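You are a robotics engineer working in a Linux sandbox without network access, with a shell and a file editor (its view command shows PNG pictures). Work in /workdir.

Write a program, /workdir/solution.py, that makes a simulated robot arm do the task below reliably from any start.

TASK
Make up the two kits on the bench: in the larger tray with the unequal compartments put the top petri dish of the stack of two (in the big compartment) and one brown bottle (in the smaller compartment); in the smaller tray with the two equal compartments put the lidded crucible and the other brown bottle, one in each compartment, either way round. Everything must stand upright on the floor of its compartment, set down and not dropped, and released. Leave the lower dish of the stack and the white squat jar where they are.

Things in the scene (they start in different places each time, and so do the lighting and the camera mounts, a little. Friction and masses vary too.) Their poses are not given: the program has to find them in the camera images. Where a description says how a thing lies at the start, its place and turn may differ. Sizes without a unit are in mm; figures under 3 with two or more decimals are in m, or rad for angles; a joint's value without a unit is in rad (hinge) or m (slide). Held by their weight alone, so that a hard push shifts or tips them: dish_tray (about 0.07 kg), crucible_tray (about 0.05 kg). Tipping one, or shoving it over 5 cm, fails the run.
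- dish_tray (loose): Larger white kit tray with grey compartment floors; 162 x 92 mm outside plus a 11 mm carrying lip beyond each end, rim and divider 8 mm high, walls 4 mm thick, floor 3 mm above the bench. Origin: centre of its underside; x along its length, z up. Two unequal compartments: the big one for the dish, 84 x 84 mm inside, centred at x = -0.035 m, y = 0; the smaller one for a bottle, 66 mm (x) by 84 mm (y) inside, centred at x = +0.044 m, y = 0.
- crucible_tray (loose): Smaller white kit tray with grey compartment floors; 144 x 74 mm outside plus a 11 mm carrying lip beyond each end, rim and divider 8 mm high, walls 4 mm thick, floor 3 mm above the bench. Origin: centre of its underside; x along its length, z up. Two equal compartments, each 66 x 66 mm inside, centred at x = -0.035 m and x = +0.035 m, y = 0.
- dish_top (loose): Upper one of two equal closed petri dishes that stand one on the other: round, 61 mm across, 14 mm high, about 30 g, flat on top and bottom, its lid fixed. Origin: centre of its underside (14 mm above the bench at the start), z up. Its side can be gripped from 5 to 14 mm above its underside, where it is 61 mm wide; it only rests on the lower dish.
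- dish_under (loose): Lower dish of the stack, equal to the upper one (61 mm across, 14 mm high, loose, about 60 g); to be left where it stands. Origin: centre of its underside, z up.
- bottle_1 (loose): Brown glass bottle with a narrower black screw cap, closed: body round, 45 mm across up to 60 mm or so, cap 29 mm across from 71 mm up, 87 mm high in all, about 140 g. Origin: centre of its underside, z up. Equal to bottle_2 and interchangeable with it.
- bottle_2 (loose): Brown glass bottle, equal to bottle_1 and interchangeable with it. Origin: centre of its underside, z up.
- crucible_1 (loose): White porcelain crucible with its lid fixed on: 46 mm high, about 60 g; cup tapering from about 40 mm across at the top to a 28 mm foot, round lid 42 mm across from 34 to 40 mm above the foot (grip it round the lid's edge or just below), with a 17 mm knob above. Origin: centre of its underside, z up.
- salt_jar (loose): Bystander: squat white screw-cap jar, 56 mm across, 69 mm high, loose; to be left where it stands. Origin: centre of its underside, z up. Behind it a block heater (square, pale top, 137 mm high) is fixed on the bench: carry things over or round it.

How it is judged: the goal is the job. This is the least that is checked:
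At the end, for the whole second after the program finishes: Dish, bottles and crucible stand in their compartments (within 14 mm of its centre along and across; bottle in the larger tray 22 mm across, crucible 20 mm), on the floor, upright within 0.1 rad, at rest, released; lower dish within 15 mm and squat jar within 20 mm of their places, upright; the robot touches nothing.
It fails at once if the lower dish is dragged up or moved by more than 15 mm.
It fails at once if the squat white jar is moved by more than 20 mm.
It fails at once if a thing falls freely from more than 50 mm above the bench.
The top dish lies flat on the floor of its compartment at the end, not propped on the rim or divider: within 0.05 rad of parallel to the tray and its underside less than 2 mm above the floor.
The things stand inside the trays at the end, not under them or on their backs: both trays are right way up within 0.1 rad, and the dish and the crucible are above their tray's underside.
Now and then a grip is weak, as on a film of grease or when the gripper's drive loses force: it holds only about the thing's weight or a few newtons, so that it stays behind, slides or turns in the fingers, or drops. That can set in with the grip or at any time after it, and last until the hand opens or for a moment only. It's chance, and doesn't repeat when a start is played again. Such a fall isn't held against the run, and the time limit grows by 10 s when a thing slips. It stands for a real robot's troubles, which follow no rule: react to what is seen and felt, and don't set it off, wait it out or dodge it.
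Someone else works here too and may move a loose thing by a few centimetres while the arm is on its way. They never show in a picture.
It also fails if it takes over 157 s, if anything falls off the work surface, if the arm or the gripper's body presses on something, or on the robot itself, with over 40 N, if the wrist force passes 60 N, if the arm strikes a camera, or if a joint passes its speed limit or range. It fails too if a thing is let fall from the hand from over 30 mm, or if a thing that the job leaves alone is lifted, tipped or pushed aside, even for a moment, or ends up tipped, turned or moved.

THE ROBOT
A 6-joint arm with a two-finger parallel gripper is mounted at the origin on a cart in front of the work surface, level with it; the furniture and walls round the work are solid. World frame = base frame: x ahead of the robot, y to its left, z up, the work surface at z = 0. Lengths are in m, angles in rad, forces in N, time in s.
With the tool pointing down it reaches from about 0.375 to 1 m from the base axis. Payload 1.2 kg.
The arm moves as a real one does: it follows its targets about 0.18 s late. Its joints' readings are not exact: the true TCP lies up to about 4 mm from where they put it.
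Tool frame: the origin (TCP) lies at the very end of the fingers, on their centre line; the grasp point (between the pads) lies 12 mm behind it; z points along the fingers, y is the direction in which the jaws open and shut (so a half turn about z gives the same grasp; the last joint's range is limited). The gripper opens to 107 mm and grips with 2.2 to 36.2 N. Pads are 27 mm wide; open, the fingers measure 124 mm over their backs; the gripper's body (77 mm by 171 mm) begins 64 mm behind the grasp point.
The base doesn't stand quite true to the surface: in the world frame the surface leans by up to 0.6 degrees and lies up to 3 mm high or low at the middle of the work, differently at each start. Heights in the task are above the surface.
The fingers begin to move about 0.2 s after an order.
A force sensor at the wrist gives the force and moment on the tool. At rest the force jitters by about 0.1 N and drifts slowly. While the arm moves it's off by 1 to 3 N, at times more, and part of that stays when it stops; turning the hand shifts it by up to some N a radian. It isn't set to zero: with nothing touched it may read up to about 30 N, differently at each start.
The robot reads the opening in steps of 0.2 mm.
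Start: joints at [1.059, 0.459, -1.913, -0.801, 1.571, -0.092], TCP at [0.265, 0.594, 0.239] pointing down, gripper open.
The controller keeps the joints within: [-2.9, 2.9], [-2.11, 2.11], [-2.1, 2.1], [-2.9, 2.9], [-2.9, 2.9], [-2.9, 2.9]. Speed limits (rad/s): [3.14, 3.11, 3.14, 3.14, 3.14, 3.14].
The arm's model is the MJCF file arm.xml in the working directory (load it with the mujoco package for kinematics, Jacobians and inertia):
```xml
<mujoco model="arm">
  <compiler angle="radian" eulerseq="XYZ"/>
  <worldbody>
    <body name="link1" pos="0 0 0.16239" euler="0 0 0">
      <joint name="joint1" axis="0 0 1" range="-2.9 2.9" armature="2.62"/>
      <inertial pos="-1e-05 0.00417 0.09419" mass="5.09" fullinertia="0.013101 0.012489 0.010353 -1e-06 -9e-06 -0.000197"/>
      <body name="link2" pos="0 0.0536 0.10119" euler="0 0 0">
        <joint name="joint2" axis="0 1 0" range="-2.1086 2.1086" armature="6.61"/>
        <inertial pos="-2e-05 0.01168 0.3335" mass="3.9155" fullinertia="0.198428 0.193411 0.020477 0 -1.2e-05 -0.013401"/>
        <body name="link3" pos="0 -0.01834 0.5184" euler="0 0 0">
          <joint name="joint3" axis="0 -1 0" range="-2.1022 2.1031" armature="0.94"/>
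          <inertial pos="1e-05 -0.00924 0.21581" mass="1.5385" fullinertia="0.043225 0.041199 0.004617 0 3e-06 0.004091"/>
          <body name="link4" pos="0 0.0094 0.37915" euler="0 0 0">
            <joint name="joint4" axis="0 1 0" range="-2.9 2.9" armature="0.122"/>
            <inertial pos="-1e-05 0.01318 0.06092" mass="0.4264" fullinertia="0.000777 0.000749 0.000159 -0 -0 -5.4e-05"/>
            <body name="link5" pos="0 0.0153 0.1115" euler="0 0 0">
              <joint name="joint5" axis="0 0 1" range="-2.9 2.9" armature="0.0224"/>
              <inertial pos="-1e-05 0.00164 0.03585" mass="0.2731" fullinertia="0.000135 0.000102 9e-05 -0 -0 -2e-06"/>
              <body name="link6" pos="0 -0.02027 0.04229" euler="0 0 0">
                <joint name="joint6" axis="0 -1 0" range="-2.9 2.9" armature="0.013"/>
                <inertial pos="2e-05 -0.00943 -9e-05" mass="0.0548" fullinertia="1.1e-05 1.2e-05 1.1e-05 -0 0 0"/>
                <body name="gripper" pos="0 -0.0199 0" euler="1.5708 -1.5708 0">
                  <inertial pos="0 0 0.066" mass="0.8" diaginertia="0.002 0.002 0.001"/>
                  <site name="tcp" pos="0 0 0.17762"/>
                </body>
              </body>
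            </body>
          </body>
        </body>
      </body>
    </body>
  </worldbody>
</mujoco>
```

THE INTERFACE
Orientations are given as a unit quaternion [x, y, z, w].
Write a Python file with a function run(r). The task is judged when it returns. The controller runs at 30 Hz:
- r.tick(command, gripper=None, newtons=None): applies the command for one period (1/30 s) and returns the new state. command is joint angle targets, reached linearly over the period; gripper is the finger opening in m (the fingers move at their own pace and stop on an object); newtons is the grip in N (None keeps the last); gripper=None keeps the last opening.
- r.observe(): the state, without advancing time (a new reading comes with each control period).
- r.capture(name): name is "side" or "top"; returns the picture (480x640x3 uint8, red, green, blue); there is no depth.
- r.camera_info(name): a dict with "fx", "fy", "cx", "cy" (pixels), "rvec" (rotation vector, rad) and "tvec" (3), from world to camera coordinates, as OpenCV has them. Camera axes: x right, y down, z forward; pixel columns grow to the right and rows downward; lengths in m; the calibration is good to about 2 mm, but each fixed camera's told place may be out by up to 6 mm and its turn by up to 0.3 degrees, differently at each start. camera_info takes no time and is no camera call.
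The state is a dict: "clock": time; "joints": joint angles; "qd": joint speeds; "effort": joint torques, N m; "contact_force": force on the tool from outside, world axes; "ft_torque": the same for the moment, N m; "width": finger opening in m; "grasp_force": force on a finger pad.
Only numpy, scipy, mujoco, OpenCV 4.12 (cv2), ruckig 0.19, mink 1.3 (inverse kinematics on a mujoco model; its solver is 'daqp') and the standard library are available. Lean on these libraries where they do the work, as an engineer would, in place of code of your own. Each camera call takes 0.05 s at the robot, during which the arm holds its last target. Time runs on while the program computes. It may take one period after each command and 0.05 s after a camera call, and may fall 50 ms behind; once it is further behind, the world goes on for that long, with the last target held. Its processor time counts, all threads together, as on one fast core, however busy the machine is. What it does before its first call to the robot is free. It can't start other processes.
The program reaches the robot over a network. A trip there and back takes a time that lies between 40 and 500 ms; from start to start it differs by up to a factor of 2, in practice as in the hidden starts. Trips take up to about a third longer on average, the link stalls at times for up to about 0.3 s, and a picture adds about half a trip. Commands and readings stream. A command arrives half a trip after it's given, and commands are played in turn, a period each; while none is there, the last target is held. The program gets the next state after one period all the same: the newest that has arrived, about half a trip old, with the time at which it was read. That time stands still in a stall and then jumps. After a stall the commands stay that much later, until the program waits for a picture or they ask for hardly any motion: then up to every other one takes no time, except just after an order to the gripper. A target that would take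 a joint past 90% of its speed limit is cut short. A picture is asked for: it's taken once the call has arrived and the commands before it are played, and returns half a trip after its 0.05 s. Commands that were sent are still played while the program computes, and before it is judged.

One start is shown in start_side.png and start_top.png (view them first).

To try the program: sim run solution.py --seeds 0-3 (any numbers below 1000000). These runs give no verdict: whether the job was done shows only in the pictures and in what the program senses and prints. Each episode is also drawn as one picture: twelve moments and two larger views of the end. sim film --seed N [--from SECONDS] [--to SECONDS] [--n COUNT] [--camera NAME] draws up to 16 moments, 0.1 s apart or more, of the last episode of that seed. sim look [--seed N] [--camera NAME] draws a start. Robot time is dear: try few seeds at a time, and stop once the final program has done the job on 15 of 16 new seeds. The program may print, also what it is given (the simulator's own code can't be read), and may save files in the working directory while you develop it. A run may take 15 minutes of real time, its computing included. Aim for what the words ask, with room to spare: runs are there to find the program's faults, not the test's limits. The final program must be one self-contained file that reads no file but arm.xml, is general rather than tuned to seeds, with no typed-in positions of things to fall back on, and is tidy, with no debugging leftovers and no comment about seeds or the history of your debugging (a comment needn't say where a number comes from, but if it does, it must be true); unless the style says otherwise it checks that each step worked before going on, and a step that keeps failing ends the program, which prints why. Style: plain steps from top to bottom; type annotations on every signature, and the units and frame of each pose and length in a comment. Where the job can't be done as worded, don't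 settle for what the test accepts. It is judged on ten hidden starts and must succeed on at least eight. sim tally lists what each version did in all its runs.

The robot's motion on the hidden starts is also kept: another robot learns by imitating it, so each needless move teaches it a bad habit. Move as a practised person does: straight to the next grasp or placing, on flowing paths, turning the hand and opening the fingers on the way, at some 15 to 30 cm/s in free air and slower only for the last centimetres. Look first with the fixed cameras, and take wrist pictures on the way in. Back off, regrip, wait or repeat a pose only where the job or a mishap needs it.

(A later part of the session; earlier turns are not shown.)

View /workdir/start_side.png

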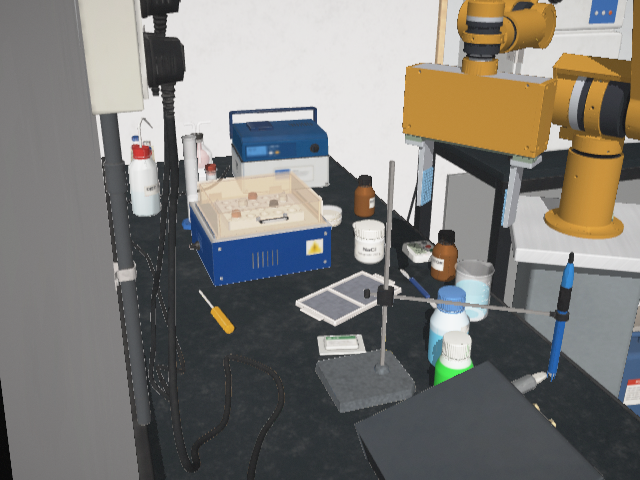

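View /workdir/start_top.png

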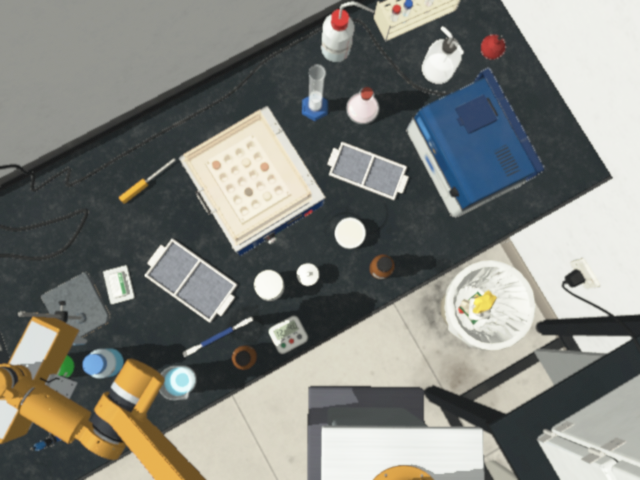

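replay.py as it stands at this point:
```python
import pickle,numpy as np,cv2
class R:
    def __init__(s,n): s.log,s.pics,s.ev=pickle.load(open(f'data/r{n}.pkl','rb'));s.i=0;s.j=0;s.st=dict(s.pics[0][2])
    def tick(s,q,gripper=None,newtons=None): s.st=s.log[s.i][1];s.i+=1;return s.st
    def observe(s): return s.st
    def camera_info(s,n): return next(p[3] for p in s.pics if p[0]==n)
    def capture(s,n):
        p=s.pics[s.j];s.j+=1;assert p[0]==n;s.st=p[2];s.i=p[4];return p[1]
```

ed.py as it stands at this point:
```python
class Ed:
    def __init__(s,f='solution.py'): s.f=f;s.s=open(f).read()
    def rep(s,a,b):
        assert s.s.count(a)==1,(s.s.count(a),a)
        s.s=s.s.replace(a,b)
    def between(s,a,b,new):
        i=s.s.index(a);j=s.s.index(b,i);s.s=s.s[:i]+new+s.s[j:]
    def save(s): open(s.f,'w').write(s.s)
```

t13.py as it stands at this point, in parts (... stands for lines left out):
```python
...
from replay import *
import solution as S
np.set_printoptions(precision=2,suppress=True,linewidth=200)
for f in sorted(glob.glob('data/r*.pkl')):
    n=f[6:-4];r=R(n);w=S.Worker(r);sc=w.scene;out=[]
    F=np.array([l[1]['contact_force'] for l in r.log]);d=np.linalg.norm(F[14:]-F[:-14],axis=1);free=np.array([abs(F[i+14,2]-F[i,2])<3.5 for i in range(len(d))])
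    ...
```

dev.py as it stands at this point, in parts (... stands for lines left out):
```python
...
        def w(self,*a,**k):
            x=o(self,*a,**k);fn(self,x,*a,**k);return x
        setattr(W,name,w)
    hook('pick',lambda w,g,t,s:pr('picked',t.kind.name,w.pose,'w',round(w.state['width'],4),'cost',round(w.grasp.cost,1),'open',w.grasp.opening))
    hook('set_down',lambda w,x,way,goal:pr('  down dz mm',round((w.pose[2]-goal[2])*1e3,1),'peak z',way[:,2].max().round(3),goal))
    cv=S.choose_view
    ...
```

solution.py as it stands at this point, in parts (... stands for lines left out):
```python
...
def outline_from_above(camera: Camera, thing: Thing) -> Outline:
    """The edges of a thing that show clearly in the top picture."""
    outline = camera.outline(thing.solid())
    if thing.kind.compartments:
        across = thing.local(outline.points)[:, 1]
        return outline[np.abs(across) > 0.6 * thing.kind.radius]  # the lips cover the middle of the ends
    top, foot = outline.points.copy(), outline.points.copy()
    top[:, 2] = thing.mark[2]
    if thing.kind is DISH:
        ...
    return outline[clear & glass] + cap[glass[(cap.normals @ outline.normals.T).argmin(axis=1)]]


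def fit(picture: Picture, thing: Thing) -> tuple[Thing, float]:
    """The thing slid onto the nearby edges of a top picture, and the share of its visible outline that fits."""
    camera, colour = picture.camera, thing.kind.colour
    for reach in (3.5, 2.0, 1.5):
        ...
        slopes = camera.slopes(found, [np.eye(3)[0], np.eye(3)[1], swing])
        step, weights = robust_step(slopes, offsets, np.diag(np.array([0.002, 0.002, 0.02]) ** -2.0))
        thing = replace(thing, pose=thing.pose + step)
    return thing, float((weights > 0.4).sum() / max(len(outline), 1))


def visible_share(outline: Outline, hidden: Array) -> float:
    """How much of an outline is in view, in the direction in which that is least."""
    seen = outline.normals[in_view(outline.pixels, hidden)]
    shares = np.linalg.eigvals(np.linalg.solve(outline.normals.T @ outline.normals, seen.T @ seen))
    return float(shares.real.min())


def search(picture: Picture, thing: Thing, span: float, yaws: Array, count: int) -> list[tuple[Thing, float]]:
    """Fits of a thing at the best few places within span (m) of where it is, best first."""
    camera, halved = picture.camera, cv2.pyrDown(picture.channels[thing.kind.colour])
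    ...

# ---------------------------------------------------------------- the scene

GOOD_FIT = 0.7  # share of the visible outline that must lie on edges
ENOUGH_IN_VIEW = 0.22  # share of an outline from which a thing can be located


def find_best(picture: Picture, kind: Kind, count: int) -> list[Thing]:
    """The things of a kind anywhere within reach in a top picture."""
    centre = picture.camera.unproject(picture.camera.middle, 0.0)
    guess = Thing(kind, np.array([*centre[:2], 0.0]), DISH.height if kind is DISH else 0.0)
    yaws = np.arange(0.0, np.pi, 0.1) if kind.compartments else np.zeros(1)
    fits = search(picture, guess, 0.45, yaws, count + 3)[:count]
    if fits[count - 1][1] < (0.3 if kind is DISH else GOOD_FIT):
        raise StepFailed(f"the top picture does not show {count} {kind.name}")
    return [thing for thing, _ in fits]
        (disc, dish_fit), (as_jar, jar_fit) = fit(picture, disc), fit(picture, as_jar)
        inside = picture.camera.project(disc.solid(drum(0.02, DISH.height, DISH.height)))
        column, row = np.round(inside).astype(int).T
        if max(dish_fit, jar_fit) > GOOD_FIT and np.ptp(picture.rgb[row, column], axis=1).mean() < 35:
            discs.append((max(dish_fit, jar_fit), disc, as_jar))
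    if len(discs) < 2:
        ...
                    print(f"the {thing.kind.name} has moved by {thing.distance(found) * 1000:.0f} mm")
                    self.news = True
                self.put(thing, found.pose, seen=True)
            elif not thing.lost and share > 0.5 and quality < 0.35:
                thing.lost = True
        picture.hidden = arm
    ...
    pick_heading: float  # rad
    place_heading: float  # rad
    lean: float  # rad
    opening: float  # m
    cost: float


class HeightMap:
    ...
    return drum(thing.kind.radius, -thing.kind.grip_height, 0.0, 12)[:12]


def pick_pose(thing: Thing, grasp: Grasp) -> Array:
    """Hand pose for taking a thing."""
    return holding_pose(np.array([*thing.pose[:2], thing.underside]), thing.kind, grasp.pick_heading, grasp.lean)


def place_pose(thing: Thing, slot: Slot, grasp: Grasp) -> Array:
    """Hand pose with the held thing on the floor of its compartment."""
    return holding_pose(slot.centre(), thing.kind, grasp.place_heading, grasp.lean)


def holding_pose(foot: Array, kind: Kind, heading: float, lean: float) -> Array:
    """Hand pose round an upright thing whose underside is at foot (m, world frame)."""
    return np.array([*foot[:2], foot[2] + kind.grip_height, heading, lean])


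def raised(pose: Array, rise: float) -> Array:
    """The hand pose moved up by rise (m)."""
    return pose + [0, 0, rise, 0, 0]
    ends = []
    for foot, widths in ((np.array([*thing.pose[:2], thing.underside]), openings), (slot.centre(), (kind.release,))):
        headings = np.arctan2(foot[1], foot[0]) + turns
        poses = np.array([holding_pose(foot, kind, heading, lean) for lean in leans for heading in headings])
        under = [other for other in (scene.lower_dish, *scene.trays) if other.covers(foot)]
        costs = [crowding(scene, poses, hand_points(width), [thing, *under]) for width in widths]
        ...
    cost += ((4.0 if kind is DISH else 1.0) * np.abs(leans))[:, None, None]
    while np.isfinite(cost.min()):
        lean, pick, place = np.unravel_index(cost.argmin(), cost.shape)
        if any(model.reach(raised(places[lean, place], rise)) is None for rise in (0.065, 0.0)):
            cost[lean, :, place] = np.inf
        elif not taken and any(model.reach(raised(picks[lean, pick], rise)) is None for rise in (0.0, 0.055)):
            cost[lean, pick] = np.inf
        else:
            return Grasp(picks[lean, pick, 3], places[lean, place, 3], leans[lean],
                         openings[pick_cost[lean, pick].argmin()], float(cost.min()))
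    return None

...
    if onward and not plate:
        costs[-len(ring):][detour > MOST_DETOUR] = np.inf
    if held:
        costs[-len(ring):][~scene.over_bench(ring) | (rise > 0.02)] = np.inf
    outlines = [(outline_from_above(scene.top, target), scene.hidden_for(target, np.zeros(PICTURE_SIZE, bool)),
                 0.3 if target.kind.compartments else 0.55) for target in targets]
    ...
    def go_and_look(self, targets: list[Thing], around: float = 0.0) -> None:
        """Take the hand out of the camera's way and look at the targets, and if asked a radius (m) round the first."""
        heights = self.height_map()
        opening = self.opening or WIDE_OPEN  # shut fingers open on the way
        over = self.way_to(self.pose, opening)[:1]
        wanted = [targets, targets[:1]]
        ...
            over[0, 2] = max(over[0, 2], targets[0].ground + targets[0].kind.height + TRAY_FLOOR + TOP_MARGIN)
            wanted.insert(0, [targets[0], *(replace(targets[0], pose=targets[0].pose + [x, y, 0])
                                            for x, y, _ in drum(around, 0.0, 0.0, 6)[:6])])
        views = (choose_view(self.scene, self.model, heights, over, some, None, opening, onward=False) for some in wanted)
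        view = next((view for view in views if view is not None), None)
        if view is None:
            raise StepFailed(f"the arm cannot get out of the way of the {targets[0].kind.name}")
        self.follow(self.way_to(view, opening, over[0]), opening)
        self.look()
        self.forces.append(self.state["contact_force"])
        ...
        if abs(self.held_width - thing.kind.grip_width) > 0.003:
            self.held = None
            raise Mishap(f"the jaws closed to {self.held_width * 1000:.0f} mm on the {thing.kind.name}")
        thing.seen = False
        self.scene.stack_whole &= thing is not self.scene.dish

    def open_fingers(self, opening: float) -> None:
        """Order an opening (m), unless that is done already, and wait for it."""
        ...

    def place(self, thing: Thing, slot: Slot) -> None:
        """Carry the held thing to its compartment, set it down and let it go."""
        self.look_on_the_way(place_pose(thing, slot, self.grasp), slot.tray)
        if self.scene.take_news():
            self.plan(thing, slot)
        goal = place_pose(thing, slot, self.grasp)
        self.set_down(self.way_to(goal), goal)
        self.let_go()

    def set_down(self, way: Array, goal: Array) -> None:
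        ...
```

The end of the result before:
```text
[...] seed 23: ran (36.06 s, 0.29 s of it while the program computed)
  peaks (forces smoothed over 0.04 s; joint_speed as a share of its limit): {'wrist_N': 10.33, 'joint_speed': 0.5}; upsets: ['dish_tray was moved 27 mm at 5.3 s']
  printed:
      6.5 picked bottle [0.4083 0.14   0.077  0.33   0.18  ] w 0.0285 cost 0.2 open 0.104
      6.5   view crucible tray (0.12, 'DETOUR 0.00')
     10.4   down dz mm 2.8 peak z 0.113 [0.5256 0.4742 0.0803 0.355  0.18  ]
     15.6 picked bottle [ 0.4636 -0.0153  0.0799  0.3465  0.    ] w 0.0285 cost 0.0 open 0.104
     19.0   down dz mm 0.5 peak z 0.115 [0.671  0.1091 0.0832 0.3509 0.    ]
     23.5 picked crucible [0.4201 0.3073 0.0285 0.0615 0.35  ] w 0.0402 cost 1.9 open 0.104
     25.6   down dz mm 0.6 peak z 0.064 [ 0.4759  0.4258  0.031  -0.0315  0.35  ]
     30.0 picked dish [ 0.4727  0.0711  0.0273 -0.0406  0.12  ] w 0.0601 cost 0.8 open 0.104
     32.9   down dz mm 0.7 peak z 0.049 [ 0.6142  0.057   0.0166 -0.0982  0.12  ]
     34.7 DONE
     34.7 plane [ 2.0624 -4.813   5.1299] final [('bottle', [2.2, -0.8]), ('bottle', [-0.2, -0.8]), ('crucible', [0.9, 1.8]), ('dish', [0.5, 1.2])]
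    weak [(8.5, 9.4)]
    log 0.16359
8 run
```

```bash
cd /workdir; cp solution.py v4.py; cat > t15.py <<'E'
from replay import *
import v4 as S
np.set_printoptions(precision=4,suppress=True,linewidth=200)
r=R('0.16359');w=S.Worker(r);ou=S.Scene.update
def up(s,p,h):
    t=s.dish_tray;a=p.hidden;p.hidden=s.hidden_for(t,a);x=(round(S.visible_share(S.outline_from_above(s.top,t),p.hidden),2),round(S.fit(p,t)[1],2));p.hidden=a
    ou(s,p,h);print(round(r.st['clock'],1),x,t.pose,t.lost)
S.Scene.update=up
S.make_kits(w)
E
python t15.py; ls -t pics | head -3
```

```bash
cd /workdir; cp $(ls -t pics/film_*_23.png | head -1) pics/cur.png
```

View /workdir/pics/cur.png

```text
4.4 (1.0, 1.0) [0.6254 0.068  0.7265] False
6.5 (0.41, 0.72) [0.6295 0.0694 0.7343] False
9.0 (1.0, 0.74) [0.6322 0.0724 0.7264] False
10.9 (1.0, 0.83) [0.6382 0.0795 0.7311] False
13.1 (0.62, 0.76) [0.6388 0.0797 0.7273] False
15.6 (1.0, 0.83) [0.6382 0.0798 0.7304] False
17.1 (0.43, 0.9) [0.6383 0.0797 0.7322] False
19.4 (0.0, 1.0) [0.6404 0.08   0.7322] False
21.3 (0.28, 0.76) [0.6408 0.0795 0.7328] False
23.2 (1.0, 0.83) [0.6405 0.0801 0.7343] False
26.1 (1.0, 0.83) [0.6405 0.08   0.7348] False
28.0 (1.0, 0.83) [0.6405 0.08   0.735 ] False
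29.8 (0.5, 0.84) [0.6402 0.0804 0.7312] False
31.3 (0.36, 0.92) [0.6403 0.0803 0.7316] False
33.4 (0.25, 0.86) [0.6411 0.0797 0.7438] False
34.7 (0.49, 0.95) [0.6405 0.0799 0.7377] False
film_43_23.png
film_43_22.png
film_43_21.png
```

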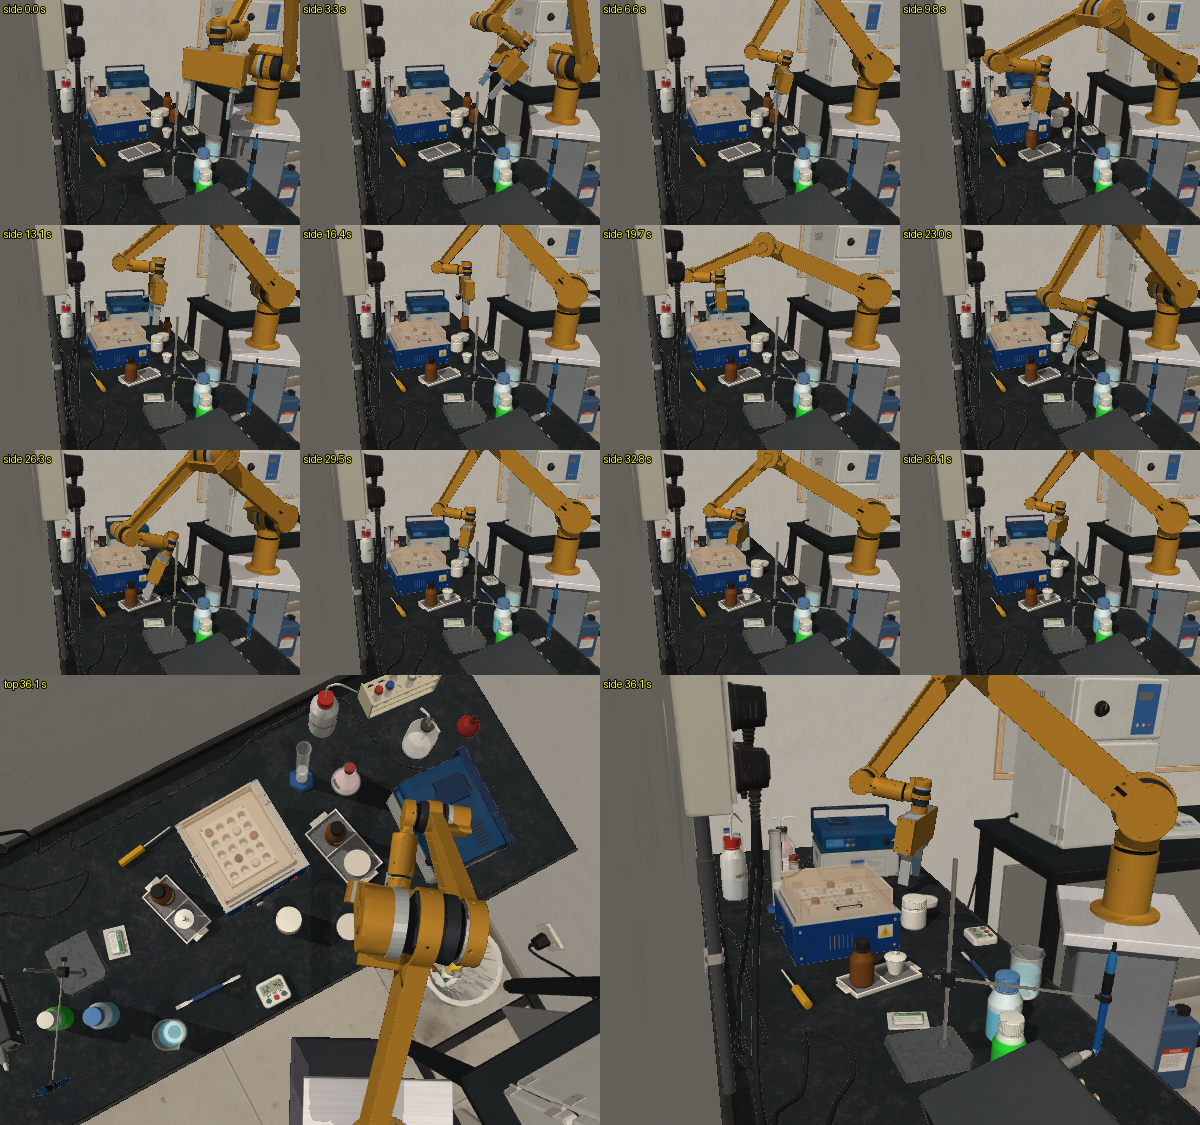

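```bash
cd /workdir; python - <<'E'
from ed import *
e=Ed()
e.between("    if thing.kind.compartments:\n        across","    top, foot =",'''    if thing.kind.compartments:  # a lip covers the middle of each end
        lips = camera.outline(thing.bulk())
        return (outline[np.abs(thing.local(outline.points)[:, 1]) > 0.6 * thing.kind.radius]
                + lips[np.abs(thing.local(lips.points)[:, 1]) < 0.4 * thing.kind.radius])
''')
e.rep("    return thing, float((weights > 0.4).sum() / max(len(outline), 1))","    return thing, least_share(found.normals[weights > 0.3], outline.normals)")
e.rep("and the share of its visible outline that fits.","and the least share of its visible outline that fits.")
e.between("def visible_share","def search",'''def visible_share(outline: Outline, hidden: Array) -> float:
    """The least share of an outline that is in view."""
    return least_share(outline.normals[in_view(outline.pixels, hidden)], outline.normals)


''')
e.rep("def fit(picture",'''def least_share(some: Array, normals: Array) -> float:
    """The share that some of an outline's normals have of all, in the direction in which that is least.

    A plain count would be fooled by a tray that has slid lengthwise: its long sides still fit.
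    """
    return float(np.linalg.eigvals(np.linalg.solve(normals.T @ normals + 0.1 * np.eye(2), some.T @ some)).real.min())


def fit(picture''')
e.save()
E
cat > t16.py <<'E'
import glob,sys
from replay import *
import solution as S
np.set_printoptions(precision=2,suppress=True,linewidth=200)
A={}
for f in sorted(glob.glob('data/r*.pkl')):
    n=f[6:-4];r=R(n);w=S.Worker(r);sc=w.scene;m=w.model;msg=[];S.print=lambda *a:msg.append(a[0][4:]) if 'tray' in a[0] else 0
    top0=S.Picture(sc.top,r.pics[0][1],np.zeros((480,640),bool))
    for t in sc.things:
        if t is not sc.lower_dish:A.setdefault('start '+t.kind.name,[]).append(S.fit(top0,t)[1])
    for p in r.pics[2:]:
        if p[0]!='top':continue
        q=p[2]['joints'];P=m.tool(q)[1];hid=sc.top.cover(m.arm_solids(q))|sc.top.cover(m.hand_solids(q,p[2]['width'])+([S.drum(.03,-.03 if p[2]['width']>.035 else -.074,.01)+P] if p[2]['grasp_force']>1 else []),3)
        pic=S.Picture(sc.top,p[1],hid)
        for t in sc.trays:
            pic.hidden=sc.hidden_for(t,hid);sh=S.visible_share(S.outline_from_above(sc.top,t),pic.hidden);ql=S.fit(pic,t)[1]
            if sh>.22:
                A.setdefault('tray',[]).append(ql)
                if ql<.75: msg.append((round(p[2]['clock'],1),t.kind.name[0],round(sh,2),round(ql,2)))
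        pic.hidden=hid;sc.update(pic,None);msg+=['LOST' for t in sc.trays if t.lost]
    print(n,msg)
for k,v in A.items():print(k,np.percentile(v,[0,2,10,50]))
E
python t16.py
```

```text
0.16359 [(6.2, 'd', 0.43, 0.39), 'dish tray has moved by 28 mm']
0.17705 []
0.17790 []
0.18039 []
0.18388 []
0.18741 [(6.0, 'd', 0.49, -0.0), 'dish tray has moved by 27 mm']
0.19384 [(12.2, 'd', 0.25, 0.74)]
0.19393 []
0.19608 []
0.20138 [(4.6, 'd', 0.72, 0.02), 'dish tray has moved by 19 mm']
0.20369 [(13.9, 'd', 0.47, 0.03), 'dish tray has moved by 16 mm']
0.20431 []
0.20558 [(8.9, 'd', 0.49, -0.0), 'dish tray has moved by 25 mm']
0.20668 []
0.20751 []
0.20927 []
0.20997 [(8.8, 'd', 0.28, 0.03), 'dish tray has moved by 22 mm', (18.7, 'c', 0.36, 0.59)]
0.21010 []
0.21035 [(14.7, 'd', 0.27, 0.71)]
0.21401 []
0.21520 [(8.9, 'c', 0.41, 0.68), (15.7, 'd', 1.0, 0.0), 'dish tray has moved by 19 mm']
0.21672 []
0.21710 [(4.4, 'd', 0.69, 0.13), 'dish tray has moved by 31 mm']
0.21752 [(6.4, 'd', 0.6, 0.0), 'dish tray has moved by 35 mm', (13.5, 'c', 0.33, 0.62)]
start dish tray [1. 1. 1. 1.]
start crucible tray [1. 1. 1. 1.]
start bottle [0.81 0.81 0.85 0.96]
start crucible [0.88 0.9  0.99 0.99]
start dish [0.99 0.99 0.99 0.99]
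start jar [0.81 0.84 0.88 0.92]
tray [-0.    0.78  0.96  1.  ]
```

```bash
cd /workdir; python - <<'E'
from ed import *
e=Ed()
e.rep("elif not thing.lost and share > 0.5 and quality < 0.35:","elif not thing.lost and quality < POOR_FIT and (share > 0.5 or thing.kind.compartments):")
e.rep("GOOD_FIT = 0.7  # share of the visible outline that must lie on edges\n","GOOD_FIT = 0.7  # share of the visible outline on edges, above which a thing is where it was\nPOOR_FIT = 0.45  # and below which it is not\n")
e.rep("    if fits[count - 1][1] < (0.3 if kind is DISH else GOOD_FIT):","    if fits[-1][1] < POOR_FIT:")
e.rep("np.array([*centre[:2], 0.0]), DISH.height if kind is DISH else 0.0)","np.array([*centre[:2], 0.0]))")
e.rep("max(dish_fit, jar_fit) > GOOD_FIT","max(dish_fit, jar_fit) > POOR_FIT")
e.rep("    opening: float  # m\n    cost: float\n","    opening: float  # m, of the jaws on the way down\n    hang: float  # m from the TCP down to the thing's underside\n")
e.rep("openings[pick_cost[lean, pick].argmin()], float(cost.min()))","openings[pick_cost[lean, pick].argmin()], taken.hang if taken else kind.grip_height)")
e.between("def pick_pose","def raised",'''def pick_pose(thing: Thing, grasp: Grasp) -> Array:
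    """Hand pose for taking a thing."""
    return np.array([*thing.pose[:2], thing.underside + grasp.hang, grasp.pick_heading, grasp.lean])


def place_pose(slot: Slot, grasp: Grasp) -> Array:
    """Hand pose with the held thing on the floor of its compartment."""
    return np.array([*(slot.centre() + [0, 0, grasp.hang]), grasp.place_heading, grasp.lean])


''')
e.s=e.s.replace("place_pose(thing, slot, ","place_pose(slot, ")
e.rep("holding_pose(foot, kind, heading, lean) for","[*foot[:2], foot[2] + kind.grip_height, heading, lean] for")
e.rep("for rise in (0.065, 0.0)","for rise in (0.036 if taken else 0.065, 0.0)")
e.rep("        thing.seen = False\n        self.scene.stack","        thing.seen = False\n        self.grasp.hang = self.pose[2] - thing.underside  # the pictures just taken may have refined the bench's height\n        self.scene.stack")
e.rep('''self.grasp), slot.tray)
''','''self.grasp), slot.tray)
        if slot.tray.lost:
            self.go_and_look([slot.tray], 0.03)
        if slot.tray.lost:
            raise NoRoom(f"the {slot.tray.kind.name} is not where it was")
''')
e.rep("some, None, opening, onward=False)","some, self.held, opening, onward=False)")
e.rep("opening = self.opening or WIDE_OPEN  # shut fingers open on the way","opening = self.held_width if self.held else self.opening or WIDE_OPEN  # shut, empty fingers open on the way")
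e.rep("self.follow(self.way_to(view, opening, over[0]), opening)","self.follow(self.way_to(view, opening, over[0]), None if self.held else opening)")
e.rep("~scene.over_bench(ring) | (rise > 0.02)] = np.inf","~scene.over_bench(ring)] = np.inf")
e.save()
d=open('dev.py').read().replace("'cost',round(w.grasp.cost,1),","");open('dev.py','w').write(d)
E
sed -n '/^# -* the scene/,$p' solution.py
```

```text
# ---------------------------------------------------------------- the scene

GOOD_FIT = 0.7  # share of the visible outline on edges, above which a thing is where it was
POOR_FIT = 0.45  # and below which it is not
ENOUGH_IN_VIEW = 0.22  # share of an outline from which a thing can be located


def find_best(picture: Picture, kind: Kind, count: int) -> list[Thing]:
    """The things of a kind anywhere within reach in a top picture."""
    centre = picture.camera.unproject(picture.camera.middle, 0.0)
    guess = Thing(kind, np.array([*centre[:2], 0.0]))
    yaws = np.arange(0.0, np.pi, 0.1) if kind.compartments else np.zeros(1)
    fits = search(picture, guess, 0.45, yaws, count + 3)[:count]
    if fits[-1][1] < POOR_FIT:
        raise StepFailed(f"the top picture does not show {count} {kind.name}")
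    return [thing for thing, _ in fits]


def tell_dish_from_jar(picture: Picture) -> tuple[Thing, Thing]:
    """The top dish and the jar. Both are white discs from above, but the dish's is the wider."""
    centre = picture.camera.unproject(picture.camera.middle, 0.0)
    guess = Thing(DISH, np.array([*centre[:2], 0.0]), DISH.height)
    discs = []
    for disc, _ in search(picture, guess, 0.45, np.zeros(1), 5):
        as_jar = replace(disc, kind=JAR, base=0.0)
        as_jar.pose = np.append(picture.camera.unproject(picture.camera.project(disc.mark), as_jar.mark[2])[:2], 0.0)
        (disc, dish_fit), (as_jar, jar_fit) = fit(picture, disc), fit(picture, as_jar)
        inside = picture.camera.project(disc.solid(drum(0.02, DISH.height, DISH.height)))
        column, row = np.round(inside).astype(int).T
        if max(dish_fit, jar_fit) > POOR_FIT and np.ptp(picture.rgb[row, column], axis=1).mean() < 35:
            discs.append((max(dish_fit, jar_fit), disc, as_jar))
    if len(discs) < 2:
        raise StepFailed("the top picture does not show both the dishes and the jar")
    first, second = sorted(discs, key=lambda entry: -entry[0])[:2]
    if excess_width(picture, first[1]) < excess_width(picture, second[1]):
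        first, second = second, first
    return first[1], second[2]


def excess_width(picture: Picture, disc: Thing) -> float:
    """By how many pixels a white disc's radius exceeds the expected one, measured where no wall shows."""
    camera = picture.camera
    rim = camera.outline(disc.solid(drum(disc.kind.radius, disc.kind.height, disc.kind.height, 64)))
    wall = camera.project(disc.mark - [0, 0, 0.05]) - camera.project(disc.mark)
    found, offsets = picture.edges(rim[rim.normals @ wall < 0.15 * np.linalg.norm(wall) + 0.2], "white", 2.5)
    return float(robust_step(np.column_stack([found.normals, np.ones(len(found))]), offsets, 1e-3 * np.eye(3))[0][2])


def find_clutter(picture: Picture, things: list[Thing]) -> list[tuple[Array, bool]]:
    """Outlines (pixels) of whatever else stands on the bench in a top picture, and whether each is pale."""
    solids = [thing.bulk() for thing in things]
    rgb = cv2.GaussianBlur(picture.rgb, (3, 3), 0).astype(int)
    column, row = np.round(picture.camera.project(np.concatenate(solids))).astype(int).T
    bench = np.median([level for level in rgb[row, column].mean(axis=1) if level < 100])
    unknown = ~picture.hidden & ~picture.camera.cover(solids, 2)
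    pale = rgb.min(axis=2) > bench + 45
    coloured = ~pale & (np.ptp(rgb, axis=2) > 30) & (rgb.mean(axis=2) > bench + 5)
    disc = cv2.getStructuringElement(cv2.MORPH_ELLIPSE, (9, 9))
    blobs = []
    for is_pale, mask in ((True, pale), (False, coloured)):
        mask = cv2.morphologyEx((mask & unknown).astype(np.uint8), cv2.MORPH_CLOSE, np.ones((3, 3), np.uint8))
        # Thick and thin parts are kept apart, so that a tool lying against an instrument does not swell its outline.
        thick = mask & cv2.dilate(cv2.morphologyEx(mask, cv2.MORPH_OPEN, disc), np.ones((3, 3), np.uint8))
        thin = cv2.morphologyEx(mask - thick, cv2.MORPH_OPEN, np.ones((2, 2), np.uint8))
        for part in (thick, thin):
            for contour in cv2.findContours(part, cv2.RETR_EXTERNAL, cv2.CHAIN_APPROX_SIMPLE)[0]:
                left, top, width, height = cv2.boundingRect(contour)
                at_border = min(left, top, PICTURE_SIZE[1] - left - width, PICTURE_SIZE[0] - top - height) == 0
                if cv2.contourArea(contour) > 6 and not at_border:  # the floor and the walls reach the border
                    blobs.append((cv2.convexHull(contour)[:, 0].astype(float), is_pale))
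    return blobs


class Scene:
    """Where everything is, kept up to date from the pictures."""

    LARGE = 0.012  # m^2; clutter that covers more is an instrument: the heater if its top is pale
    INSTRUMENT_HEIGHT = 0.17  # m, taken for another instrument
    SMALL_HEIGHT = 0.022  # m, taken for small clutter; the hand keeps away from it anyway if it can

    def __init__(self, top: Picture, side: Picture) -> None:
        self.top, self.side = top.camera, side.camera
        self.dish_tray = find_best(top, DISH_TRAY, 1)[0]
        self.crucible_tray = find_best(top, CRUCIBLE_TRAY, 1)[0]
        self.bottles = find_best(top, BOTTLE, 2)
        self.crucible = find_best(top, CRUCIBLE, 1)[0]
        self.dish, self.jar = tell_dish_from_jar(top)
        self.lower_dish = replace(self.dish, pose=self.dish.pose.copy(), base=0.0)
        self.trays = [self.dish_tray, self.crucible_tray]
        self.things = [*self.trays, *self.bottles, self.crucible, self.dish, self.lower_dish, self.jar]
        self.orient_dish_tray(top)
        self.clutter = find_clutter(top, self.things)
        self.stack_whole = True  # until the hand takes the top dish, the lower one is where that is
        self.news = False  # whether something was seen to move
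        self.just_seen: set[Thing] = set()  # in the last picture
        self.plane = np.zeros(3)  # [a, b, c] of the bench surface z = a x + b y + c
        # The first side picture shows the bench's height best: the arm neither hides nor shades anything.
        self.first_side = side
        self.first_things = [replace(thing, pose=thing.pose.copy()) for thing in self.things
                             if thing is not self.lower_dish]
        heaters = [np.array([[x, y, z] for x, y in footprint for z in (0.0, height)])
                   for footprint, height in self.footprints() if height == HEATER_HEIGHT]
        if not heaters:
            raise StepFailed("the top picture does not show the block heater")
        side.hidden = self.side.cover(heaters, 3)
        self.recalibrate([])

    def orient_dish_tray(self, picture: Picture) -> None:
        """Give the dish tray the half turn that puts its off-centre divider on the white line."""
        (centre, half_length, _), _ = DISH_TRAY.compartments
        divider = lattice((centre + half_length + 0.002, -0.03, 0.008), (0, 0.03, 0), (1, 13, 1))
        levels = [map_coordinates(picture.channels["white"], self.top.project(self.dish_tray.solid(line)).T[::-1],
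                                  order=1).mean() for line in (divider, divider * [-1, 1, 1])]
        if levels[1] > levels[0]:
            self.dish_tray.pose[2] += np.pi

    def ground(self, points: Array) -> Array:
        """World z (m) of the bench under points."""
        return points[..., :2] @ self.plane[:2] + self.plane[2]

    def over_bench(self, poses: Array) -> Array:
        """Which hand poses are over the part of the bench on which things were seen to stand."""
        corners = np.concatenate([thing.bulk()[:, :2] for thing in self.first_things + self.things])
        hull = cv2.convexHull(corners.astype(np.float32))
        return np.array([cv2.pointPolygonTest(hull, (x, y), True) > 0.01 for x, y in poses[:, :2].tolist()])

    def footprints(self) -> list[tuple[Array, float]]:
        """Points round each piece of clutter (m, world x and y), and its height (m)."""
        result = []
        for blob, pale in self.clutter:
            flat = self.top.unproject(blob, 0.0)[:, :2]
            if cv2.contourArea(flat.astype(np.float32)) < self.LARGE:
                result.append((flat, self.SMALL_HEIGHT))
            else:  # what shows of an instrument are its upper faces, at heights that are only roughly known
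                height = HEATER_HEIGHT if pale else self.INSTRUMENT_HEIGHT
                result.append((np.concatenate([self.top.unproject(blob, z)[:, :2] for z in (0.6 * height, height)]), height))
        return result

    def recalibrate(self, pictures: list[Picture], *tool: Array) -> None:
        """Correct the cameras by the still hand at a tool pose, then the bench's height and all that was seen."""
        things = self.things + self.first_things
        pixels = [self.top.project(thing.mark) for thing in things]
        for picture in pictures:
            calibrate(picture, *tool, from_above=picture.camera is self.top)
        for again in (True, False):
            for thing, pixel in zip(things, pixels):
                thing.ground = float(self.ground(thing.pose))
                if thing.seen:
                    thing.pose[:2] = self.top.unproject(pixel, thing.mark[2])[:2]
            if again and self.top.calibrated and self.side.calibrated:
                self.plane = bench_plane(self.first_side, self.first_things)

    def hidden_for(self, thing: Thing, hidden: Array) -> Array:
        """The mask of what is hidden in the top picture, with the things added that hide this one or blend with it."""
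        solids = [other.bulk() for other in self.things if not other.lost and other.distance(thing) < 0.13
                  and other.base + other.kind.height > thing.base + thing.kind.height + 0.005]
        if thing is self.dish and not self.stack_whole:
            solids.append(self.lower_dish.solid())
        return hidden | self.top.cover(solids, 0) if solids else hidden

    def update(self, picture: Picture, held: Thing | None) -> None:
        """Follow every thing that shows in a top picture."""
        arm = picture.hidden
        self.just_seen.clear()
        for thing in self.things:
            if thing is held or thing is self.lower_dish:
                continue
            picture.hidden = self.hidden_for(thing, arm)
            if not thing.lost:
                share = visible_share(outline_from_above(self.top, thing), picture.hidden)
                if share < ENOUGH_IN_VIEW:
                    continue
                found, quality = fit(picture, thing)
                if quality > GOOD_FIT:
                    self.put(thing, found.pose, seen=True)
                    continue
            found = self.find_again(picture, thing)
            if found is None and thing is self.dish and thing.lost and thing.distance(self.lower_dish) < 0.1:
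                picture.hidden = arm  # no second dish shows, so it may have stayed squarely on the lower one
                found, quality = fit(picture, replace(thing, pose=self.lower_dish.pose, base=DISH.height))
                found = found if quality > 0.35 else None
            if found is not None:
                if thing.seen and thing.distance(found) > 0.004:
                    print(f"the {thing.kind.name} has moved by {thing.distance(found) * 1000:.0f} mm")
                    self.news = True
                self.put(thing, found.pose, seen=True)
            elif not thing.lost and quality < POOR_FIT and (share > 0.5 or thing.kind.compartments):
                thing.lost = True
        picture.hidden = arm

    def take_news(self) -> bool:
        """Whether something was seen to have moved since this was last asked."""
        news, self.news = self.news, False
        return news

    def find_again(self, picture: Picture, thing: Thing) -> Thing | None:
        """A thing that is not where it was, if it shows nearby and is not one of the others."""
        yaws = thing.pose[2] + (np.arange(-3, 4) * 0.1 if thing.kind.compartments else np.zeros(1))
        others = [other for other in self.things if other not in (thing, self.lower_dish) and not other.lost
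                  and bool(other.kind.compartments) == bool(thing.kind.compartments)]
        for found, quality in search(picture, thing, 0.25 if thing.lost else 0.07, yaws, 6 if thing.lost else 3):
            if (quality > 0.75 and visible_share(outline_from_above(self.top, found), picture.hidden) > ENOUGH_IN_VIEW
                    and all(found.distance(other) > 0.03 for other in others)):
                return found
        return None

    def put(self, thing: Thing, pose: Array, seen: bool) -> None:
        """Note a thing's pose [x, y, yaw], and from that what it stands on."""
        thing.pose, thing.ground, thing.seen, thing.lost = pose, float(self.ground(pose)), seen, False
        if seen:
            self.just_seen.add(thing)
        if thing is self.dish and self.stack_whole:
            self.lower_dish.pose = pose.copy()
        if thing is self.dish and self.lower_dish.covers(pose):
            thing.base = DISH.height
        elif not thing.kind.compartments:
            thing.base = TRAY_FLOOR if any(tray.covers(pose) for tray in self.trays) else 0.0


# ---------------------------------------------------------------- planning

PERIOD = 1 / 30  # s
TRAVEL_SPEED = 0.26  # m/s
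UP_SPEED = 0.15  # m/s
DOWN_SPEED = 0.11  # m/s
TOUCH_SPEED = 0.008  # m/s
TURN_SPEED = 1.4  # rad/s
BLEND_TICKS = 15  # periods over which a corner is rounded
SIDE_MARGIN = 0.012  # m, kept beside things on the way
TOP_MARGIN = 0.018  # m, kept above them
CARRY_HEIGHT = 0.035  # m, of a carried thing's underside above the bench: low, so that a slip does little harm
WIDE_OPEN = 0.104  # m
MOST_DETOUR = 0.06  # m that a way may grow by, for a look at its goal


@dataclass(frozen=True)
class Slot:
    """One compartment of a tray."""

    tray: Thing
    index: int

    def centre(self) -> Array:
        """Middle of its floor (m, world frame)."""
        return self.tray.solid(np.array([[self.tray.kind.compartments[self.index][0], 0.0, TRAY_FLOOR]]))[0]

    def holds(self, thing: Thing) -> bool:
        """Whether a thing stands well inside it."""
        centre, *half = self.tray.kind.compartments[self.index]
        play = np.minimum(np.array(half) - thing.kind.radius, 0.012) - 0.0015
        return not thing.lost and bool(np.all(np.abs(self.tray.local(thing.pose) - [centre, 0.0]) < play))


@dataclass
class Grasp:
    """How the hand takes a thing and sets it down."""

    pick_heading: float  # rad
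    place_heading: float  # rad
    lean: float  # rad
    opening: float  # m, of the jaws on the way down
    hang: float  # m from the TCP down to the thing's underside


class HeightMap:
    """Heights (m above the bench) of what is in the hand's way, widened by a margin (m)."""

    CELL = 0.002  # m
    EXTENT = 1.0  # m from the base, ahead and to each side

    def __init__(self, scene: Scene, margin: float, without: list[Thing],
                 small_clutter: float = Scene.SMALL_HEIGHT) -> None:
        self.scene = scene
< truncated lines 274-542 >
... None:
        """Raise a Mishap if the hand has run into something or lost what it held."""
        if self.held and self.state["width"] < self.held_width - 0.005:
            raise Mishap(f"the {self.held.kind.name} slipped")
        push = self.forces[-1] - self.forces[0]
        if np.linalg.norm(push) > BUMP_FORCE:
            felt = self.felt_pose()
            for pose in flowing(np.array([felt, felt + [*(0.015 * push / np.linalg.norm(push)), 0, 0]]), np.array([0.15]), 5):
                self.step(pose)  # give way to it
            raise Mishap("the hand ran into something")

    # ---- moving

    def tick(self, joints: Array, opening: float | None = None) -> None:
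        """Send joint targets, and perhaps a new opening (m), for one period."""
        self.joints = joints
        self.state = self.robot.tick(joints, gripper=opening, newtons=None if opening is None else GRIP_FORCE)
        self.forces.append(self.state["contact_force"])
        if opening is not None:
            self.opening = opening

    def step(self, pose: Array, opening: float | None = None) -> None:
        """Send a hand pose for one period."""
        self.pose = pose
        self.tick(self.model.solve(pose, self.joints), opening)

    def wait(self, done: Callable[[], bool], seconds: float) -> bool:
        """Hold still until done, for at most so many seconds."""
        for _ in range(round(seconds / PERIOD)):
            if done():
                return True
            self.tick(self.joints)
        return done()

    def pause(self, seconds: float) -> None:
        """Hold still for so many seconds."""
        self.wait(lambda: False, seconds)

    def settle(self) -> None:
        """Hold still until the arm has caught up with its target."""
        self.wait(lambda: np.linalg.norm((self.felt_pose() - self.pose)[:3]) < 0.001, 1.0)

    def follow(self, corners: Array, opening: float | None = None) -> None:
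        """Move from the present pose through the corners, going over to an opening (m) on the way."""
        corners = np.vstack([self.pose, corners])
        poses = flowing(corners, leg_durations(corners))
        risen = poses[:, 2] > corners[1, 2] - 0.008
        for pose, clear in zip(poses, away_enough(poses) & np.maximum.accumulate(risen)):
            self.step(pose, opening if clear and opening != self.opening else None)
            self.check_hand()

    def height_map(self, margin: float = SIDE_MARGIN) -> HeightMap:
        """What is in the way just now, widened by a margin (m)."""
        return HeightMap(self.scene, margin, [self.held])

    def way_to(self, goal: Array, opening: float | None = None, start: Array | None = None) -> Array:
        """Hand poses from over the start, or else the present pose, to over the goal, reached with an opening (m)."""
        start = self.pose if start is None else start
        now = self.held_width if self.held else self.opening
        for margin in (SIDE_MARGIN, SIDE_MARGIN / 3):
            way = arch(self.height_map(margin), self.model, start, goal, (now, opening or now), self.held)
            if way is not None:
                return way
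        raise NoRoom("there is no clear way within the arm's reach")

    def turn_wrist_over(self, goal: Array, target: Thing, opening: float) -> None:
        """Go from the start to a view of the first target, turning the wrist over on the way, and look."""
        start = self.model.tool(self.joints)[1]
        lead_in = np.array([*(0.3 * start[:2] + 0.7 * goal[:2]), HEATER_HEIGHT + TOP_MARGIN, *goal[3:]])
        way = self.way_to(raised(goal, 0.015), opening, lead_in)
        view = choose_view(self.scene, self.model, self.height_map(), way, [target], None, opening, onward=True,
                           plate=not self.scene.top.calibrated)
        view = way[0] if view is None else view
        wrist = self.model.reach(view)[3:]
        # The hand lies level halfway, so the path (TCP, then wrist joints) arches over the glassware.
        corners = np.array([[*start, *self.joints[3:]],
                            [*(start[:2] + view[:2]) / 2, start[2] + 0.06, *(self.joints[3:] + wrist) / 2],
                            [*(0.08 * start[:2] + 0.92 * view[:2]), view[2] + 0.05, *(0.04 * self.joints[3:] + 0.96 * wrist)],
                            [*view[:3], *wrist]])
        for count, sample in enumerate(flowing(corners, np.array([1.0, 0.95, 0.25]), 21)):
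            self.tick(self.model.solve_for_wrist(sample[:3], sample[3:], self.joints), opening if count == 0 else None)
        self.pose = view
        self.settle()
        self.look(still=True)

    def look_on_the_way(self, goal: Array, target: Thing, opening: float | None = None) -> None:
        """Go towards a goal as far as the camera still sees the target, and look: it may have been moved."""
        way = self.way_to(goal, opening)
        width = self.held_width if self.held else opening
        view = choose_view(self.scene, self.model, self.height_map(), way, [target], self.held, width, onward=True)
        if view is None or (target in self.scene.just_seen and np.linalg.norm((view - way[0])[:2]) < 0.06):
            return  # no picture would tell much more than the last
        self.follow(self.way_to(view, opening), opening)
        self.look()

    def go_and_look(self, targets: list[Thing], around: float = 0.0) -> None:
        """Take the hand out of the camera's way and look at the targets, and if asked a radius (m) round the first."""
        heights = self.height_map()
        opening = self.held_width if self.held else self.opening or WIDE_OPEN  # shut, empty fingers open on the way
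        over = self.way_to(self.pose, opening)[:1]
        wanted = [targets, targets[:1]]
        if around:  # the lost thing may stand anywhere near, so pass above its height
            over[0, 2] = max(over[0, 2], targets[0].ground + targets[0].kind.height + TRAY_FLOOR + TOP_MARGIN)
            wanted.insert(0, [targets[0], *(replace(targets[0], pose=targets[0].pose + [x, y, 0])
                                            for x, y, _ in drum(around, 0.0, 0.0, 6)[:6])])
        views = (choose_view(self.scene, self.model, heights, over, some, self.held, opening, onward=False) for some in wanted)
        view = next((view for view in views if view is not None), None)
        if view is None:
            raise StepFailed(f"the arm cannot get out of the way of the {targets[0].kind.name}")
        self.follow(self.way_to(view, opening, over[0]), None if self.held else opening)
        self.look()
        self.forces.append(self.state["contact_force"])
        self.check_hand()

    # ---- the steps of the job

    def plan(self, thing: Thing, slot: Slot) -> None:
        """Choose how to hold a thing or, if it is held already, how to turn it for setting down."""
        heading = np.arctan2(thing.pose[1], thing.pose[0]) if self.pose is None else self.pose[3]
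        taken = replace(self.grasp, pick_heading=heading) if self.held else None
        grasp = choose_grasp(self.scene, self.model, thing, slot, heading, taken)
        if grasp is None:
            raise NoRoom(f"the hand has no room for the {thing.kind.name}")
        self.grasp = grasp

    def pick(self, thing: Thing, slot: Slot) -> None:
        """Go to a thing and grip it."""
        self.plan(thing, slot)
        clear = thing.kind.height - thing.kind.grip_height + TOP_MARGIN  # m; the fingers come straight down from here
        approach = self.turn_wrist_over if self.pose is None else self.look_on_the_way
        approach(raised(pick_pose(thing, self.grasp), clear), thing, self.grasp.opening)
        if thing.lost:
            raise Mishap(f"the {thing.kind.name} is no longer where it was")
        if self.scene.take_news():
            self.plan(thing, slot)
        goal = pick_pose(thing, self.grasp)
        self.follow(np.vstack([self.way_to(raised(goal, clear), self.grasp.opening), goal]), self.grasp.opening)
        self.grip(thing)

    def grip(self, thing: Thing) -> None:
        """Close the jaws on a thing, looking round meanwhile, and check that they hold it firmly."""
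        self.step(self.pose, 0.0)
        self.pause(0.15)
        self.held = thing
        self.look(still=True, side=thing.kind is BOTTLE)
        self.wait(lambda: self.state["grasp_force"] > FIRM_GRIP or self.state["width"] < 0.005, 0.6)
        if abs(self.state["width"] - thing.kind.grip_width) < 0.003 and self.state["grasp_force"] < FIRM_GRIP:
            print(f"the grip on the {thing.kind.name} feels weak; gripping again")
            self.open_fingers(thing.kind.release)
            self.step(self.pose, 0.0)
            self.wait(lambda: self.state["grasp_force"] > FIRM_GRIP, 1.5)
        self.held_width = self.state["width"]
        if abs(self.held_width - thing.kind.grip_width) > 0.003:
            self.held = None
            raise Mishap(f"the jaws closed to {self.held_width * 1000:.0f} mm on the {thing.kind.name}")
        thing.seen = False
        self.grasp.hang = self.pose[2] - thing.underside  # the pictures just taken may have refined the bench's height
        self.scene.stack_whole &= thing is not self.scene.dish

    def open_fingers(self, opening: float) -> None:
        """Order an opening (m), unless that is done already, and wait for it."""
        if opening != self.opening:
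            self.step(self.pose, opening)
        if not self.wait(lambda: self.state["width"] > opening - 0.003, 2.0):
            raise StepFailed("the fingers do not open")

    def place(self, thing: Thing, slot: Slot) -> None:
        """Carry the held thing to its compartment, set it down and let it go."""
        self.look_on_the_way(place_pose(slot, self.grasp), slot.tray)
        if slot.tray.lost:
            self.go_and_look([slot.tray], 0.03)
        if slot.tray.lost:
            raise NoRoom(f"the {slot.tray.kind.name} is not where it was")
        if self.scene.take_news():
            self.plan(thing, slot)
        goal = place_pose(slot, self.grasp)
        self.set_down(self.way_to(goal), goal)
        self.let_go()

    def set_down(self, way: Array, goal: Array) -> None:
        """Follow a way, then come down to the goal pose, slowly at the last, until the held thing is felt to stand."""
        near, beyond = 0.005, 0.002  # m above and below the goal
        corners = np.vstack([self.pose, way, raised(goal, near), raised(goal, -beyond)])
        durations = leg_durations(corners)
        durations[-1] = (near + beyond) / TOUCH_SPEED
        poses = flowing(corners, durations)
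        for pose in np.vstack([poses, np.tile(poses[-1], (8, 1))]):
            self.step(pose)
            felt = self.felt_pose()
            upward = [force[2] for force in self.forces]
            push = np.mean(upward[-2:]) - np.median(upward[-9:])
            creeping = felt[2] < goal[2] + near - 0.001
            if np.linalg.norm((felt - goal)[:2]) < 0.004 and push > (TOUCH_FORCE if creeping else EARLY_TOUCH_FORCE):
                self.pose = np.array([*pose[:2], felt[2], *pose[3:]])
                return
            self.check_hand()
        print(f"the floor was not felt under the {self.held.kind.name}; a picture will show whether it stands")

    def let_go(self) -> None:
        """Open the fingers a little, looking round meanwhile."""
        thing = self.held
        self.step(self.pose, thing.kind.release)
        self.pause(0.15)
        self.look(still=True)
        self.open_fingers(thing.kind.release)
        self.held = None
        self.forget_forces()
        self.scene.put(thing, np.array([*self.pose[:2], 0.0]), seen=False)

    def recover(self, thing: Thing) -> None:
        """After a mishap: get clear with what is still held; otherwise free the hand and note that the thing is lost."""
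        where = self.felt_pose()
        self.pause(0.3)
        self.forget_forces()
        if self.held and self.state["width"] > 0.01:
            self.held_width = self.state["width"]
            self.follow(raised(self.pose, 0.02)[None])
            self.look()
            return
        if self.held:
            self.held = None
            self.scene.put(thing, np.array([*where[:2], 0.0]), seen=False)
        elif self.opening == 0.0 and self.state["width"] > 0.005:  # shut on something, though not as meant
            self.open_fingers(min(self.state["width"] + 0.015, WIDE_OPEN))
        thing.lost = True


def assign_slots(scene: Scene) -> dict[Thing, Slot]:
    """Which thing goes where, in the order of work: the tall bottles first, which makes room for the low grips."""
    far, near = sorted((Slot(scene.crucible_tray, index) for index in (0, 1)),
                       key=lambda slot: -np.linalg.norm(slot.centre()[:2]))
    # The arm starts on the left, so the left bottle goes first, to the left tray.
    bottles = sorted(scene.bottles, key=lambda bottle: -bottle.pose[1])
    slots = sorted((Slot(scene.dish_tray, 1), far), key=lambda slot: -slot.tray.pose[1])
    return {**dict(zip(bottles, slots)), scene.crucible: near, scene.dish: Slot(scene.dish_tray, 0)}


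def make_kits(worker: Worker) -> None:
    """Put each thing in its compartment, until the pictures show them all there."""
    slots = assign_slots(worker.scene)
    tries: Counter[Thing] = Counter()
    looks: Counter[Thing] = Counter()
    while True:
        waiting = [thing for thing, slot in slots.items() if not slot.holds(thing)]
        unseen = [thing for thing in slots if not thing.seen]
        if not worker.held and not waiting and not unseen:
            return
        thing = worker.held or (waiting or unseen)[0]
        name = thing.kind.name
        try:
            if not worker.held and (thing.lost or not waiting):
                if looks[thing] >= TRIES:
                    raise StepFailed(f"the {name} is not seen standing anywhere; it may have fallen over")
                around = 0.04 * (looks[thing] + thing.lost * max(tries[thing], 1))  # more room after each failure
                worker.go_and_look([thing] if thing.lost else unseen, around)
                looks[thing] += 1
                continue
            if tries[thing] == TRIES:
                raise StepFailed(f"the {name} is not in its compartment after {TRIES} tries")
            tries[thing] += 1
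            looks[thing] = 0
            if not worker.held:
                worker.pick(thing, slots[thing])
            worker.place(thing, slots[thing])
        except Mishap as mishap:
            print(mishap)
            looks[thing] += thing.lost
            worker.recover(thing)
        except NoRoom as reason:
            print(reason)
            looks[thing] += 1
            slots[thing] = slots.pop(thing)  # the others first: that may make room


def run(r: Any) -> None:
    """Do the job, or say why not."""
    try:
        make_kits(Worker(r))
        print("both kits are made up")
    except StepFailed as failure:
        print(f"giving up: {failure}")
```

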